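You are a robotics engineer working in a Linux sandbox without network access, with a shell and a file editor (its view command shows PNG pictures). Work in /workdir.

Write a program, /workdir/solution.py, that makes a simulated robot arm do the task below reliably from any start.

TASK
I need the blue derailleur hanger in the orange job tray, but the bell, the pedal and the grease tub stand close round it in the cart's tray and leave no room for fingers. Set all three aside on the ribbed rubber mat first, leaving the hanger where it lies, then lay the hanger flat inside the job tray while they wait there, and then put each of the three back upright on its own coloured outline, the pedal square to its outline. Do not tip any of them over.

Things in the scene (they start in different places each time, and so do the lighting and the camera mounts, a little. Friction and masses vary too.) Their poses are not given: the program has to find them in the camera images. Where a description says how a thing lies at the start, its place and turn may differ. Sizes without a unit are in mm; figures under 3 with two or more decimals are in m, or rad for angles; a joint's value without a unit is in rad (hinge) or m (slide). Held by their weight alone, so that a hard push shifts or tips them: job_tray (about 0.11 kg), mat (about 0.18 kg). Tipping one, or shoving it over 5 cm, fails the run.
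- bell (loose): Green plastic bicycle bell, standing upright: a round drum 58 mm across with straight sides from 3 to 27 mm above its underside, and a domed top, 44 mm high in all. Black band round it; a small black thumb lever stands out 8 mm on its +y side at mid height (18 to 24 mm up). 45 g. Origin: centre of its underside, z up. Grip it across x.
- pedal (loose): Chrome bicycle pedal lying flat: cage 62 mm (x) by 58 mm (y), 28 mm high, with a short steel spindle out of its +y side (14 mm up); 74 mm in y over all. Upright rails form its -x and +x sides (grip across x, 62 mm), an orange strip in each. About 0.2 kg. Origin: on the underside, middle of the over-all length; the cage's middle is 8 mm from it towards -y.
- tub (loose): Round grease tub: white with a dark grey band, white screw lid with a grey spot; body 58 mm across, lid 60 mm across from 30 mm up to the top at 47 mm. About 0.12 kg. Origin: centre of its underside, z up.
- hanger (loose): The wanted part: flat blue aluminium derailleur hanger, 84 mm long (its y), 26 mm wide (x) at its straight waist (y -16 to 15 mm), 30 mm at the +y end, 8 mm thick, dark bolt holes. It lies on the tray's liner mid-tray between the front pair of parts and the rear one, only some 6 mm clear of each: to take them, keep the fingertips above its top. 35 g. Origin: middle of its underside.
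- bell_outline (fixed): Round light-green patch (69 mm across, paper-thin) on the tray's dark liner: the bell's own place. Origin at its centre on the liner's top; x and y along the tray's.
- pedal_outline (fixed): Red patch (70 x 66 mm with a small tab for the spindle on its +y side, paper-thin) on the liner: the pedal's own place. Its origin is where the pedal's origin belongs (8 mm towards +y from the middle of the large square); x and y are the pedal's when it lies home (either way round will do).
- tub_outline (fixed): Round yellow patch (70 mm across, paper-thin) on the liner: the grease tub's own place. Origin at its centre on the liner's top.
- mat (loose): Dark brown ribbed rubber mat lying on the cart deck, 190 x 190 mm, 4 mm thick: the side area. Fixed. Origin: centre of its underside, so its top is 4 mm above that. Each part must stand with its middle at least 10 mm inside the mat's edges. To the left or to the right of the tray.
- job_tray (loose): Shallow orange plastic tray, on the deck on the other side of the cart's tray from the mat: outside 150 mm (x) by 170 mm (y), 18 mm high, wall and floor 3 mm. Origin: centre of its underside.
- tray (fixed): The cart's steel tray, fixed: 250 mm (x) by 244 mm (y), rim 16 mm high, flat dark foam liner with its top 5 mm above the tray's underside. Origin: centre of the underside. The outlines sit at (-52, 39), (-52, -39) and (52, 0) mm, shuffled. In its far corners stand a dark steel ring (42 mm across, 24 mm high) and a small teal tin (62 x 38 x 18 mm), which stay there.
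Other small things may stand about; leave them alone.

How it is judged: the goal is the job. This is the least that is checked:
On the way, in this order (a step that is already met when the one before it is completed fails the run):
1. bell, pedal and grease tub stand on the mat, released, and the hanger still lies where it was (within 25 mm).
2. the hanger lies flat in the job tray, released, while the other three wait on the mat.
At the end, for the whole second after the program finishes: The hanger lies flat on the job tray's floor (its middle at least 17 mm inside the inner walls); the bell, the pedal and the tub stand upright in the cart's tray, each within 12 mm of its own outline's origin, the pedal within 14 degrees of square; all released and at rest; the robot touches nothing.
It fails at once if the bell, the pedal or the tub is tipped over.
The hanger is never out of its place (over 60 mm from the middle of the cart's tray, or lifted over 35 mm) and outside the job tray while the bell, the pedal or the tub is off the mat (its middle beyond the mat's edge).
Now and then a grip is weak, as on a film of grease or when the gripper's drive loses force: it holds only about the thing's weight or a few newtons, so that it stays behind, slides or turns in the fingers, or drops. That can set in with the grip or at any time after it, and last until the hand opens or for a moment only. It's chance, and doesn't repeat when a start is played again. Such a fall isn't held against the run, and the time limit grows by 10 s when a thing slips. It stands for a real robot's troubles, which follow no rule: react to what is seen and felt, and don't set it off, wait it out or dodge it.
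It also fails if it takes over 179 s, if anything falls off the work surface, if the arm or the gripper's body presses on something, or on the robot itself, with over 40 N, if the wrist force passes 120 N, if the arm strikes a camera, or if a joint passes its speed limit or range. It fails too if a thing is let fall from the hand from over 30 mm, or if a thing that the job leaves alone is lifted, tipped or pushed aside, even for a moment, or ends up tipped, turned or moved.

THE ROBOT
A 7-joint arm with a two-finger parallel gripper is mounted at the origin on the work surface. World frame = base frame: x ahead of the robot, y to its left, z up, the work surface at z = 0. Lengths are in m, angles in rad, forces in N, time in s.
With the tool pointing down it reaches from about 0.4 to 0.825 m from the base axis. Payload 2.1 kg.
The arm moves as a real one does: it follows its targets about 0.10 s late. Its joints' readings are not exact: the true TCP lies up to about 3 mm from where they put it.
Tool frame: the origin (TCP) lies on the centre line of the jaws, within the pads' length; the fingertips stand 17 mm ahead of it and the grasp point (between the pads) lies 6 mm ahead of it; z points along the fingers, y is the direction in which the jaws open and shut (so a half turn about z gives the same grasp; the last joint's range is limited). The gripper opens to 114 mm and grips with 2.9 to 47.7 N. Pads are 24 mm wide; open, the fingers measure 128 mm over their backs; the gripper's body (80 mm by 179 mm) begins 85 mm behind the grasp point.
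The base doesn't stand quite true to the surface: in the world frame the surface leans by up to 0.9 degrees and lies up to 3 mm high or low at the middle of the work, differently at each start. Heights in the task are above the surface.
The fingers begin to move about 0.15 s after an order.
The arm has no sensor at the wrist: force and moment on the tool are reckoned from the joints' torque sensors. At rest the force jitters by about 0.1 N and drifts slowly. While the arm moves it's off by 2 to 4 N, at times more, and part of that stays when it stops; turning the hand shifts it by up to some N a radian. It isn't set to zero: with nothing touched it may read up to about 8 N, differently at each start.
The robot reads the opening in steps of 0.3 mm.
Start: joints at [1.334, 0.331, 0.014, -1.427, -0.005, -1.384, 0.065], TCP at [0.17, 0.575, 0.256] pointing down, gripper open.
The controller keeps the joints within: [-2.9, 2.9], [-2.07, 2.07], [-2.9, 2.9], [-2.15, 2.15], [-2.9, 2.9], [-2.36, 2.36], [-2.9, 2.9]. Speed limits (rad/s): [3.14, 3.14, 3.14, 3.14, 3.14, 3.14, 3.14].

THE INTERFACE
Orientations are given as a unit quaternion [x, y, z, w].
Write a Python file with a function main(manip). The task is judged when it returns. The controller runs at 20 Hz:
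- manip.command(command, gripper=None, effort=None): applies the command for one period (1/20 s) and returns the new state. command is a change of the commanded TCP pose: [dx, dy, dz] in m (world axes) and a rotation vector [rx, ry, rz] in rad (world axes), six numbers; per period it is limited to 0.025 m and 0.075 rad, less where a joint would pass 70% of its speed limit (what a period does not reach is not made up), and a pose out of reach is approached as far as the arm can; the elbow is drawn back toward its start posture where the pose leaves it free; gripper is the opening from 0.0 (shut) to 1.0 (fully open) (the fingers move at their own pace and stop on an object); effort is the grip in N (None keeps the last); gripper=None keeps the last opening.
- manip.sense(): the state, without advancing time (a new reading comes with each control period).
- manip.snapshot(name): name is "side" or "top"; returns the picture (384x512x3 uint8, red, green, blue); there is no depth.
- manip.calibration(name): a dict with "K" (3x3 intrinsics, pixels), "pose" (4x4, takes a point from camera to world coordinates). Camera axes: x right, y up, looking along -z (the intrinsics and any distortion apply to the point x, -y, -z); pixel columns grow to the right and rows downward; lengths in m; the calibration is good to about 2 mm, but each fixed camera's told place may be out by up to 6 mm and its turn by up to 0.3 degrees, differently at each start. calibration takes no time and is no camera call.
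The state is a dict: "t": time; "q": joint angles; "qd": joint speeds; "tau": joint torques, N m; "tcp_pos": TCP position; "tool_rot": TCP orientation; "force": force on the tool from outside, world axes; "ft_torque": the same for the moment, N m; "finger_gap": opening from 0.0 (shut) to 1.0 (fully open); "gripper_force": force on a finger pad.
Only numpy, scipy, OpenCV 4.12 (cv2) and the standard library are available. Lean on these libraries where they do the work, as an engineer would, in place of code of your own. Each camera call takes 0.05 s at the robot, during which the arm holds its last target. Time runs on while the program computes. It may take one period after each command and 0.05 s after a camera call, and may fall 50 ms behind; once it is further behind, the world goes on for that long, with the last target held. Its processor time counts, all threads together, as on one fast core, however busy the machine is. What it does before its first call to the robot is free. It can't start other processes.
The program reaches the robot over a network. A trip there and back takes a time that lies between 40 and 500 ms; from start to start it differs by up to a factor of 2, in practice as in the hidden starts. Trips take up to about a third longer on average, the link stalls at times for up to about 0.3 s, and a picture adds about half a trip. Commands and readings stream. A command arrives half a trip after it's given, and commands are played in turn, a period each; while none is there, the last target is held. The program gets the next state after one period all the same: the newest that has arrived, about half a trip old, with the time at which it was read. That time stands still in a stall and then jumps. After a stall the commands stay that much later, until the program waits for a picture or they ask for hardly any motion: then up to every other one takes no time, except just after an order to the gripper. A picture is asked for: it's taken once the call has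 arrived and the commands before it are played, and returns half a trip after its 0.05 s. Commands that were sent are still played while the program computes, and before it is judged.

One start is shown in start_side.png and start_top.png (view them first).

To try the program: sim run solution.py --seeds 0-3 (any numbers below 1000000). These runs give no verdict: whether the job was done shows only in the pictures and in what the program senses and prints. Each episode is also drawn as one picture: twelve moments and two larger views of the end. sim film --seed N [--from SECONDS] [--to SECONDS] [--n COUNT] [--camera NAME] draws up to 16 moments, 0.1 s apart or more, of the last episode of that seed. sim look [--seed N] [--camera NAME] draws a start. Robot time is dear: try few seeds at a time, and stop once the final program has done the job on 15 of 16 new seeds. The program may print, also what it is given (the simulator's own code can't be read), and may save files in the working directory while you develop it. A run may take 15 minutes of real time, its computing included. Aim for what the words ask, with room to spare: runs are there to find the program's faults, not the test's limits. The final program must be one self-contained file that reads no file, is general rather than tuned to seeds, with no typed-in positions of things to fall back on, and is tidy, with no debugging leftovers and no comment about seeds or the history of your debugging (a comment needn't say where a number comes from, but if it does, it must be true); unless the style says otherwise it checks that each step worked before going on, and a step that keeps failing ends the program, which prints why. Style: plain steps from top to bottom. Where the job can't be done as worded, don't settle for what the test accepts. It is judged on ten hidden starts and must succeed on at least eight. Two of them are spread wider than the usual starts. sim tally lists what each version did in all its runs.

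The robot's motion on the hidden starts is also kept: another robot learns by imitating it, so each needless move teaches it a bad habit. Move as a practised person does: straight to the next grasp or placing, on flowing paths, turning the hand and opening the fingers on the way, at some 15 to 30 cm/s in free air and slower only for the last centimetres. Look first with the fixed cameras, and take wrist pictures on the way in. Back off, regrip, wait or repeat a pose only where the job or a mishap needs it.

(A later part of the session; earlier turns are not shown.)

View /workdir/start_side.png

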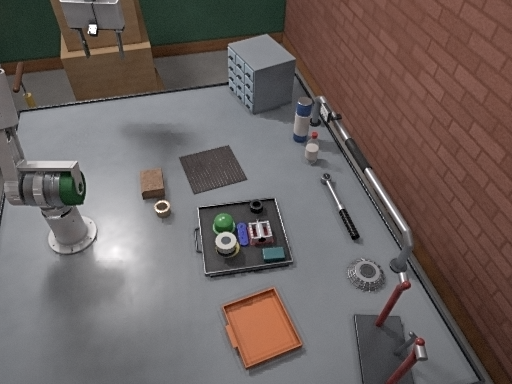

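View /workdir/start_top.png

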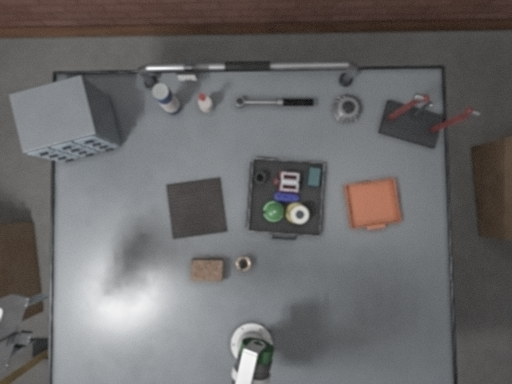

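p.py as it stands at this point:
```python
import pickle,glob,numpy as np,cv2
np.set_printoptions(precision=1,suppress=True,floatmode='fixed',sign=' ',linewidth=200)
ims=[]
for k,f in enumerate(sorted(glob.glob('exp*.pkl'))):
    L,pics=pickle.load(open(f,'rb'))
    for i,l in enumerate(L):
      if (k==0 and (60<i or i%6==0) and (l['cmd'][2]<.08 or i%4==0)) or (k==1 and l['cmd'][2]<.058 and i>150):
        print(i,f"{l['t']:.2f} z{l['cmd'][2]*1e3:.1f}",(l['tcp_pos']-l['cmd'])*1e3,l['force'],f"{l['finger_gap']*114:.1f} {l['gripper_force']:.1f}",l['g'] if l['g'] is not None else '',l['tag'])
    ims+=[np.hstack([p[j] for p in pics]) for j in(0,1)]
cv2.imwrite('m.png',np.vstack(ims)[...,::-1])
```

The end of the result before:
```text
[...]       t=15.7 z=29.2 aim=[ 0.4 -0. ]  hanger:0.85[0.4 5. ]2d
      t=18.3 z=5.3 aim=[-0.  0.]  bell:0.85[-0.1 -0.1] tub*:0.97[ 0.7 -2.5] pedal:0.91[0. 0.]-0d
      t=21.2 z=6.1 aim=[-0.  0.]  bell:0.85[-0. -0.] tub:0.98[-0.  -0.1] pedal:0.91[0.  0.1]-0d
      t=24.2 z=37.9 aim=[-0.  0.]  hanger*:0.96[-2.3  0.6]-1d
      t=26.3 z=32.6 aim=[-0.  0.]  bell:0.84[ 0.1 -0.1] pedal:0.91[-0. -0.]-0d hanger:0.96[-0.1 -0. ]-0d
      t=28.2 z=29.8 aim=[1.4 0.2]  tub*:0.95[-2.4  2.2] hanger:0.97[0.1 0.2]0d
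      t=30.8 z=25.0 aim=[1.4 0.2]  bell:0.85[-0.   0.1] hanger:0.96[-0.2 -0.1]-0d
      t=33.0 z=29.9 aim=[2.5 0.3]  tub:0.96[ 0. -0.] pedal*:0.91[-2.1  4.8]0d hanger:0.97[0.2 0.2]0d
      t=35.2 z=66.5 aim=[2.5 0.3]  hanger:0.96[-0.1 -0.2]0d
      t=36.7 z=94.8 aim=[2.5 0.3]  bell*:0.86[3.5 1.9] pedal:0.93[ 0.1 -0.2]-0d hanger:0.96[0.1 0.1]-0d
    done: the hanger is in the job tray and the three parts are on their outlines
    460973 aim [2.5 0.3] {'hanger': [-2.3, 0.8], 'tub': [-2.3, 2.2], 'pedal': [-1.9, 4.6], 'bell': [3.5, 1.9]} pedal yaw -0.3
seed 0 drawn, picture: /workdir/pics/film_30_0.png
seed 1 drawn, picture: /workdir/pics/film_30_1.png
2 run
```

View /workdir/pics/film_30_1.png

```bash
cd /workdir; cat > p.py <<'E'
import pickle,sys,numpy as np
np.set_printoptions(precision=1,suppress=True,floatmode='fixed',sign=' ',linewidth=200)
L=pickle.load(open(f'runs/{sys.argv[1]}.pkl','rb'))['log']
a=list(map(float,sys.argv[2:]))
for t0,t1 in zip(a[::2],a[1::2]):
  for p,l in zip(L,L[1:]):
    if t0<=l['t']<=t1:
        pos=l['tcp_pos']-[0,0,.017]
        print(f"{l['t']:.2f}",pos*1e3,'err',(pos-l['tgt'][:3])*1e3,'v%3.0f'%(np.linalg.norm(l['c'][:3])*2e4),l['force'],f"{l['finger_gap']*114:.1f} {l['gripper_force']:.1f} g{l['g']*114:.0f}")
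  print()
E
python3 p.py 460973 0 0.9 2.9 6.5 34 35.8
```

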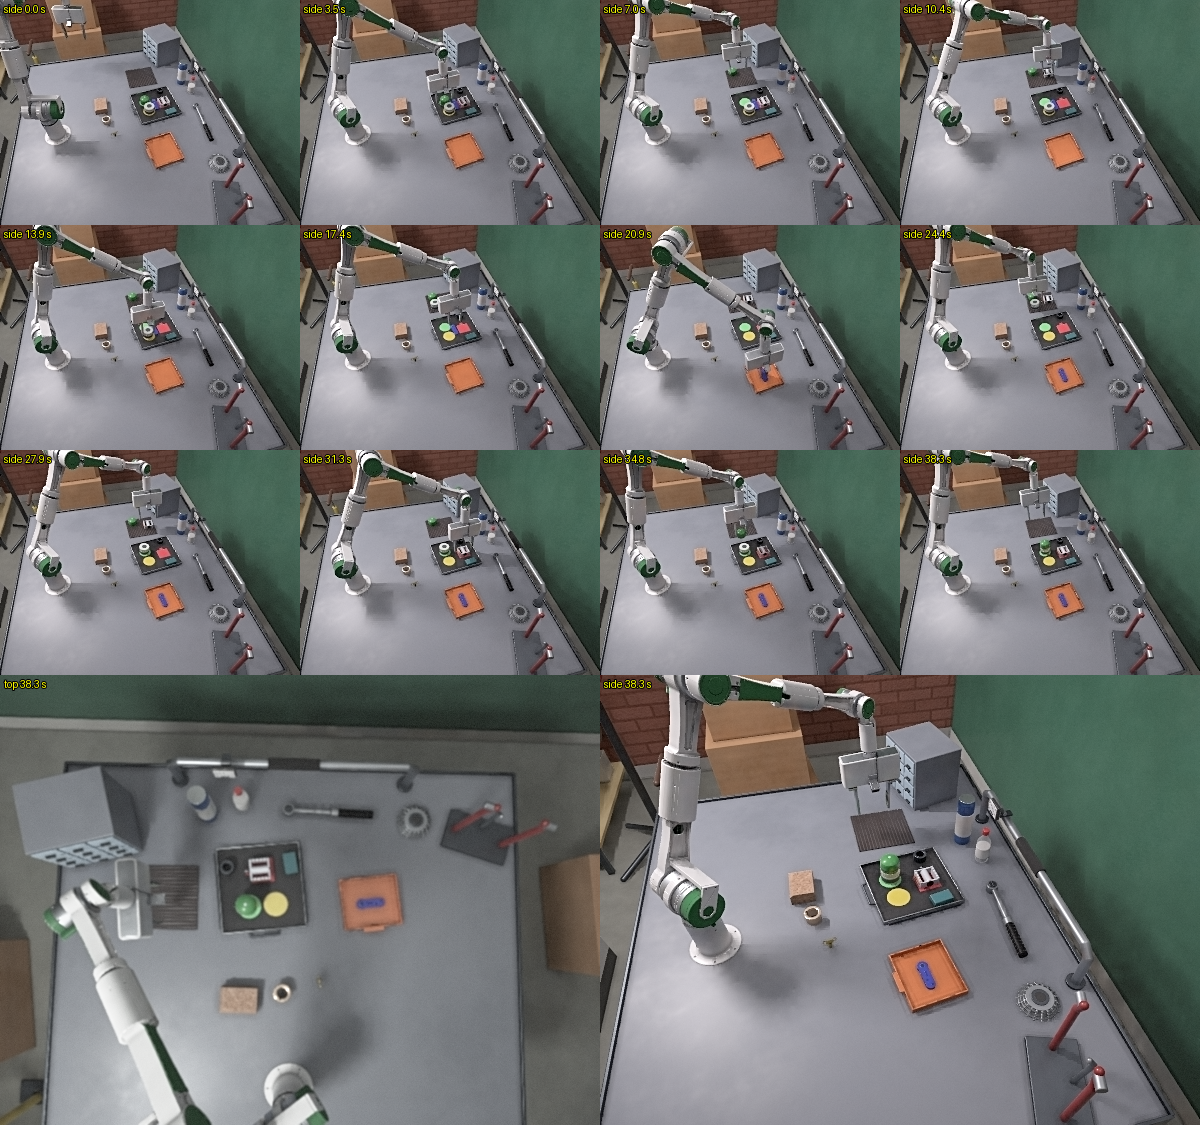

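```text
0.63 [ 167.9  577.6  235.9] err [-0.0  0.0 -0.0] v 34 [-0.3 -2.2 -0.6] 114.0 0.0 g114
0.68 [ 167.8  577.6  235.9] err [-1.1  1.3  0.4] v 84 [-0.0 -2.0 -0.7] 114.0 0.0 g114
0.73 [ 168.0  577.6  235.9] err [-3.3  4.5  1.6] v148 [-1.2 -2.4 -1.3] 114.0 0.0 g114
0.78 [ 168.6  577.3  236.0] err [-7.0  9.9  3.6] v206 [-1.6 -0.2 -1.0] 114.0 0.0 g114
0.83 [ 171.1  573.8  235.3] err [-10.5  14.4   5.6] v262 [-0.4  0.0 -0.2] 114.0 0.0 g94
0.88 [ 176.0  567.6  233.6] err [-13.4  18.2   7.4] v276 [-1.4  0.5 -0.9] 114.0 0.0 g94

2.93 [ 504.6  133.9   83.9] err [-7.8  8.3 22.3] v226 [ 0.0  0.7  1.7] 93.9 0.0 g94
2.98 [ 512.4  124.9   75.4] err [-1.2  1.0 24.9] v192 [ 1.1 -0.8 -0.9] 93.9 0.0 g94
3.03 [ 517.6  119.9   66.1] err [ 3.8 -3.9 25.3] v157 [ 3.9 -0.1  0.7] 93.9 0.0 g94
3.08 [ 519.0  118.9   55.7] err [ 5.2 -4.8 22.8] v122 [ 0.5 -1.7  0.2] 93.9 0.0 g94
3.13 [ 519.0  120.1   46.1] err [ 5.2 -3.6 19.3] v 86 [ 2.2  0.4  0.5] 93.9 0.0 g94
3.18 [ 518.7  120.7   38.3] err [ 4.9 -3.0 15.8] v 45 [ 1.3 -0.7  0.1] 93.9 0.0 g94
3.23 [ 518.3  121.2   32.1] err [ 4.5 -2.5 11.8] v 26 [ 2.5 -0.5 -0.6] 93.9 0.0 g94
3.28 [ 517.6  121.5   27.6] err [ 3.8 -2.2  8.6] v  0 [ 2.1 -0.2  0.0] 93.9 0.0 g0
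3.48 [ 516.0  121.9   22.7] err [ 2.2 -1.8  3.7] v  0 [ 1.7  0.3  1.3] 92.5 0.0 g0
3.52 [ 516.1  121.9   22.5] err [ 2.3 -1.9  3.5] v  0 [ 2.2  0.7  0.5] 87.6 0.0 g0
3.58 [ 516.1  121.8   22.3] err [ 2.3 -1.9  3.3] v  0 [ 2.5  1.0  0.6] 81.6 0.0 g0
3.62 [ 516.1  121.7   22.0] err [ 2.3 -2.0  3.0] v  0 [ 2.6  0.6 -0.2] 74.9 0.0 g0
3.67 [ 516.0  121.7   21.7] err [ 2.2 -2.1  2.7] v  0 [ 1.9  0.6 -0.2] 68.3 0.0 g0
3.73 [ 516.2  121.6   21.4] err [ 2.4 -2.1  2.4] v  0 [ 2.2  1.2 -0.7] 61.5 0.1 g0
3.77 [ 516.4  121.6   21.2] err [ 2.7 -2.1  2.2] v  0 [ 1.7  1.6  0.5] 57.7 20.0 g0
3.83 [ 516.5  121.6   21.2] err [ 2.7 -2.1  2.2] v 34 [ 1.5  2.1  2.5] 57.7 20.0 g0
3.88 [ 516.5  121.6   21.2] err [ 2.7 -2.1  0.5] v 81 [ 1.3  2.1  2.3] 57.7 20.0 g0
3.92 [ 516.5  121.6   21.3] err [ 2.7 -2.1 -3.4] v142 [ 2.1  1.7 -1.6] 57.7 20.0 g0
3.98 [ 516.1  121.5   22.5] err [ 2.4 -2.3 -9.3] v197 [ 1.0  0.9 -3.0] 57.7 20.0 g0
4.03 [ 515.4  121.1   26.0] err [  1.7  -4.0 -15.6] v198 [ 0.6  0.2 -4.5] 57.7 20.0 g0
4.08 [ 512.7  120.4   32.7] err [ -0.6  -9.4 -17.6] v203 [ 2.2  2.0 -4.8] 57.7 20.0 g0
4.12 [ 512.0  120.3   41.3] err [ -0.7 -17.7 -15.0] v249 [ 1.3 -2.1 -3.1] 57.7 20.0 g0
4.17 [ 513.4  122.5   49.8] err [  1.6 -27.5  -9.7] v272 [ 1.9 -1.5 -1.5] 57.7 20.0 g0
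4.22 [ 513.7  128.2   56.2] err [  2.9 -35.4  -3.8] v272 [ 2.0 -3.0 -2.0] 57.7 20.0 g0
4.28 [ 513.7  138.7   59.7] err [  3.9 -38.5  -0.3] v272 [ 2.6 -2.6 -0.4] 57.7 20.0 g0
4.33 [ 512.4  154.0   61.3] err [  3.6 -36.7   1.3] v272 [-0.0 -2.7 -1.4] 57.7 20.0 g0
4.38 [ 510.9  171.4   62.2] err [  3.2 -32.9   2.2] v272 [ 1.6 -2.6 -1.4] 57.7 20.0 g0
4.42 [ 510.0  187.3   62.5] err [  3.3 -30.6   2.5] v272 [ 0.9 -3.6 -1.2] 57.7 20.0 g0
4.47 [ 509.6  200.2   62.7] err [  3.9 -31.1   2.7] v272 [ 1.2 -3.5 -1.5] 57.7 20.0 g0
4.53 [ 508.6  213.4   62.8] err [  4.0 -31.5   2.8] v272 [ 1.9 -1.1 -3.0] 57.7 20.0 g0
4.58 [ 507.4  226.9   62.8] err [  3.8 -31.6   2.8] v272 [ 3.0 -1.8 -0.2] 57.7 20.0 g0
4.62 [ 506.0  240.4   62.8] err [  3.4 -31.7   2.8] v272 [ 2.3 -2.9 -1.1] 57.7 20.0 g0
4.67 [ 504.7  253.8   62.8] err [  3.1 -31.8   2.8] v272 [ 1.9 -1.5 -1.0] 57.7 20.0 g0
4.72 [ 503.5  267.1   62.9] err [  2.9 -32.0   2.9] v272 [ 1.4 -1.8 -1.9] 57.7 20.0 g0
4.78 [ 502.5  280.6   62.9] err [  2.9 -32.2   2.9] v272 [ 2.1 -1.3 -0.1] 57.7 20.0 g0
4.83 [ 501.6  294.1   62.9] err [  3.0 -32.2   2.9] v272 [ 1.5 -1.4 -0.1] 57.7 20.0 g0
4.88 [ 500.6  307.6   62.9] err [  3.1 -32.2   2.9] v272 [ 2.1 -2.5 -0.5] 57.7 20.0 g0
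4.92 [ 499.7  321.1   62.9] err [  3.2 -32.3   2.9] v272 [ 1.1 -2.8 -2.4] 57.7 20.0 g0
4.97 [ 498.8  334.7   62.9] err [  3.3 -32.3   2.9] v272 [ 1.6 -2.2 -1.3] 57.7 20.0 g0
5.03 [ 497.8  348.2   62.9] err [  3.4 -32.3   2.9] v257 [ 2.4 -1.4 -1.8] 57.7 20.0 g0
5.08 [ 496.9  361.7   62.9] err [  3.4 -31.6   3.9] v224 [ 0.7 -3.0 -1.6] 57.7 20.0 g0
5.12 [ 496.0  375.2   62.6] err [  3.3 -28.7   7.0] v191 [ 2.7 -1.6  0.3] 57.7 20.0 g0
5.17 [ 495.6  388.3   61.2] err [  3.4 -23.1  11.5] v167 [ 0.5 -2.1 -0.7] 57.7 20.0 g0
5.22 [ 496.0  400.2   57.7] err [  4.2 -14.7  15.6] v136 [ 3.1  1.1 -0.6] 57.7 20.0 g0
5.28 [ 494.6  407.4   52.1] err [ 2.8 -8.3 16.7] v102 [ 2.1 -1.1 -0.3] 57.7 20.0 g0
5.33 [ 493.9  411.1   44.9] err [ 2.0 -4.6 14.6] v 69 [ 1.0  0.5  0.1] 57.7 20.0 g0
5.38 [ 493.9  412.1   39.0] err [ 2.1 -3.6 12.2] v 37 [ 0.9 -1.1  0.2] 57.7 20.0 g0
5.42 [ 495.1  412.6   34.7] err [ 3.3 -3.1  9.7] v 20 [ 0.6 -2.0  0.2] 57.7 20.0 g0
5.47 [ 496.0  413.4   31.3] err [ 4.2 -2.3  7.3] v 20 [ 0.8 -1.6 -0.6] 57.7 20.0 g0
5.53 [ 495.8  413.5   29.1] err [ 4.0 -2.1  6.1] v 20 [ 1.6 -0.8  0.2] 57.7 20.0 g0
5.58 [ 495.1  413.7   27.7] err [ 3.3 -2.0  5.7] v 20 [ 1.7 -1.4  0.4] 57.7 20.0 g0
5.62 [ 494.4  413.9   26.5] err [ 2.6 -1.8  5.5] v 20 [-0.3 -0.9  0.2] 57.7 20.0 g0
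5.67 [ 494.0  413.8   25.4] err [ 2.2 -1.9  5.4] v 20 [ 0.6 -0.2  0.3] 57.7 20.0 g0
5.72 [ 493.9  413.7   24.3] err [ 2.0 -2.0  5.3] v 20 [ 0.7 -0.9  0.6] 57.7 20.0 g0
5.78 [ 493.8  413.6   23.2] err [ 2.0 -2.1  5.2] v 20 [ 1.1 -1.4  0.9] 57.7 20.0 g0
5.83 [ 493.9  413.6   22.0] err [ 2.0 -2.1  5.0] v 20 [ 1.1 -1.9  0.3] 57.7 20.0 g0
5.88 [ 493.9  413.6   20.9] err [ 2.1 -2.1  4.9] v 20 [ 0.5 -1.4  0.2] 57.7 20.0 g0
5.92 [ 494.0  413.6   20.4] err [ 2.2 -2.1  5.4] v 20 [-0.3 -0.1  4.1] 57.7 20.0 g0
5.97 [ 494.0  413.6   20.3] err [ 2.2 -2.1  6.3] v 20 [-2.3 -1.2  8.1] 57.7 20.0 g0
6.03 [ 494.5  413.8   20.3] err [ 2.7 -1.9  7.3] v157 [-1.5 -1.7 10.2] 57.7 20.0 g94
6.22 [ 494.8  414.0   20.4] err [ 3.0 -1.7 -0.5] v  0 [ 0.2 -0.5  0.5] 59.2 0.0 g94
6.27 [ 494.1  413.4   20.4] err [ 2.3 -2.3 -0.5] v  0 [-0.5 -0.0 -0.1] 64.0 0.0 g94
6.32 [ 493.5  412.9   20.4] err [ 1.7 -2.8 -0.5] v 34 [-0.4  0.6 -0.8] 70.1 0.0 g94
6.37 [ 493.2  412.5   20.5] err [ 1.4 -3.2 -2.0] v 83 [-0.1 -0.3 -1.3] 76.7 0.0 g94
6.42 [ 493.1  412.4   21.3] err [ 1.3 -3.3 -5.4] v147 [-0.1  0.2 -1.3] 83.3 0.0 g94
6.47 [ 493.0  412.3   23.2] err [  1.2  -3.4 -10.9] v205 [ 1.6 -0.6 -3.1] 89.6 0.0 g94

34.01 [ 494.9  407.8   79.3] err [ -1.0  17.3 -13.7] v275 [ 1.8 -0.1 -2.3] 57.4 20.0 g0
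34.06 [ 496.1  401.4   88.0] err [-1.0 24.7 -6.0] v277 [ 1.9  1.2 -0.9] 57.4 20.0 g0
34.11 [ 498.4  391.5   93.6] err [ 0.2 28.6 -0.4] v277 [ 1.0  1.7 -0.5] 57.4 20.0 g0
34.16 [ 499.6  377.8   95.7] err [  0.2  28.6   1.7] v277 [-0.3  1.3 -0.6] 57.4 20.0 g0
34.21 [ 501.2  363.3   96.1] err [  0.6  27.9   2.1] v277 [ 0.9 -0.2 -0.2] 57.4 20.0 g0
34.26 [ 502.5  348.9   96.1] err [  0.7  27.3   2.1] v277 [ 0.5 -0.0 -0.5] 57.4 20.0 g0
34.31 [ 503.6  334.6   96.1] err [  0.7  26.9   2.1] v277 [-0.1 -0.5 -1.3] 57.4 20.0 g0
34.36 [ 504.7  320.5   96.1] err [  0.6  26.6   2.1] v277 [ 2.1  0.3 -0.9] 57.4 20.0 g0
34.41 [ 505.7  306.5   96.1] err [  0.4  26.3   2.1] v277 [-0.5  1.2 -1.6] 57.4 20.0 g0
34.46 [ 506.6  292.5   96.1] err [  0.2  26.1   2.1] v277 [ 1.2 -0.2 -0.7] 57.4 20.0 g0
34.51 [ 507.7  278.5   96.2] err [  0.1  26.0   2.2] v277 [ 1.8  1.2 -1.7] 57.4 20.0 g0
34.56 [ 508.7  264.6   96.2] err [-0.0 25.9  2.2] v277 [ 2.1  2.5 -0.8] 57.4 20.0 g0
34.61 [ 509.9  250.7   96.2] err [-0.1 25.8  2.2] v277 [ 1.5  0.9 -1.1] 57.4 20.0 g0
34.66 [ 511.0  236.9   96.3] err [-0.0 25.8  2.3] v277 [ 0.7  0.9 -1.8] 57.4 20.0 g0
34.71 [ 512.3  223.1   96.3] err [  0.0  25.8   2.3] v277 [ 2.5 -0.1 -3.5] 57.4 20.0 g0
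34.76 [ 513.5  209.3   96.3] err [  0.0  25.8   2.3] v277 [ 1.5  0.2 -1.6] 57.4 20.0 g0
34.81 [ 514.6  195.5   96.4] err [  0.1  25.8   2.4] v275 [ 1.3  1.2 -1.3] 57.4 20.0 g0
34.86 [ 515.8  181.7   96.4] err [  0.1  25.7   2.7] v248 [ 1.0  1.0 -0.5] 57.4 20.0 g0
34.91 [ 517.0  168.0   96.3] err [  0.3  23.9   5.6] v215 [ 2.2  1.1 -0.2] 57.4 20.0 g0
34.96 [ 518.1  154.4   95.3] err [  0.6  19.1  10.9] v222 [ 0.4  1.5  0.3] 57.4 20.0 g0
35.01 [ 519.9  141.7   92.2] err [  2.0  12.0  17.3] v241 [-0.0 -0.8 -0.8] 57.4 20.0 g0
35.06 [ 521.4  130.2   87.4] err [  3.2   2.7  24.3] v210 [ 1.7  1.4  0.6] 57.4 20.0 g0
35.11 [ 522.9  121.3   79.0] err [ 4.7 -6.1 26.4] v175 [ 1.3 -0.4  0.0] 57.4 20.0 g0
35.16 [ 523.0  119.1   69.3] err [ 4.8 -8.3 25.5] v141 [-0.5 -1.0 25.4] 57.4 20.1 g0
35.21 [ 524.9  119.1   66.5] err [ 6.7 -8.2 29.7] v661 [-6.9 -0.0 36.3] 57.7 20.2 g94
35.40 [ 522.0  122.8   64.8] err [ 3.8 -4.5 -5.1] v  0 [ 1.8 -1.6 -2.1] 59.4 0.0 g94
35.45 [ 522.0  125.1   64.9] err [ 3.8 -2.2 -5.0] v  0 [ 0.1 -0.3 -0.8] 64.3 0.0 g94
35.50 [ 522.1  124.9   64.7] err [ 4.0 -2.4 -5.1] v 34 [ 1.5 -0.8 -0.7] 70.4 0.0 g94
35.55 [ 521.8  124.5   64.7] err [ 3.7 -2.8 -6.9] v 74 [ 1.3 -0.5 -1.0] 77.0 0.0 g94
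35.60 [ 521.2  124.3   64.7] err [  3.0  -4.1 -10.4] v123 [ 1.7 -1.3 -1.3] 83.6 0.0 g94
35.65 [ 520.3  124.2   65.6] err [  2.1  -9.5 -12.5] v181 [ 1.9 -0.4 -1.3] 89.9 0.0 g94
35.70 [ 518.7  124.1   67.7] err [  0.7 -18.3 -12.7] v237 [ 3.0 -1.1 -0.6] 92.5 0.0 g94
35.75 [ 517.8  126.7   70.5] err [ -0.1 -27.4 -11.6] v271 [ 1.2 -2.6 -1.5] 93.6 0.0 g94
35.80 [ 519.3  133.1   73.5] err [  1.5 -34.5  -9.9] v271 [ 1.8 -2.8 -0.5] 93.9 0.0 g94
```

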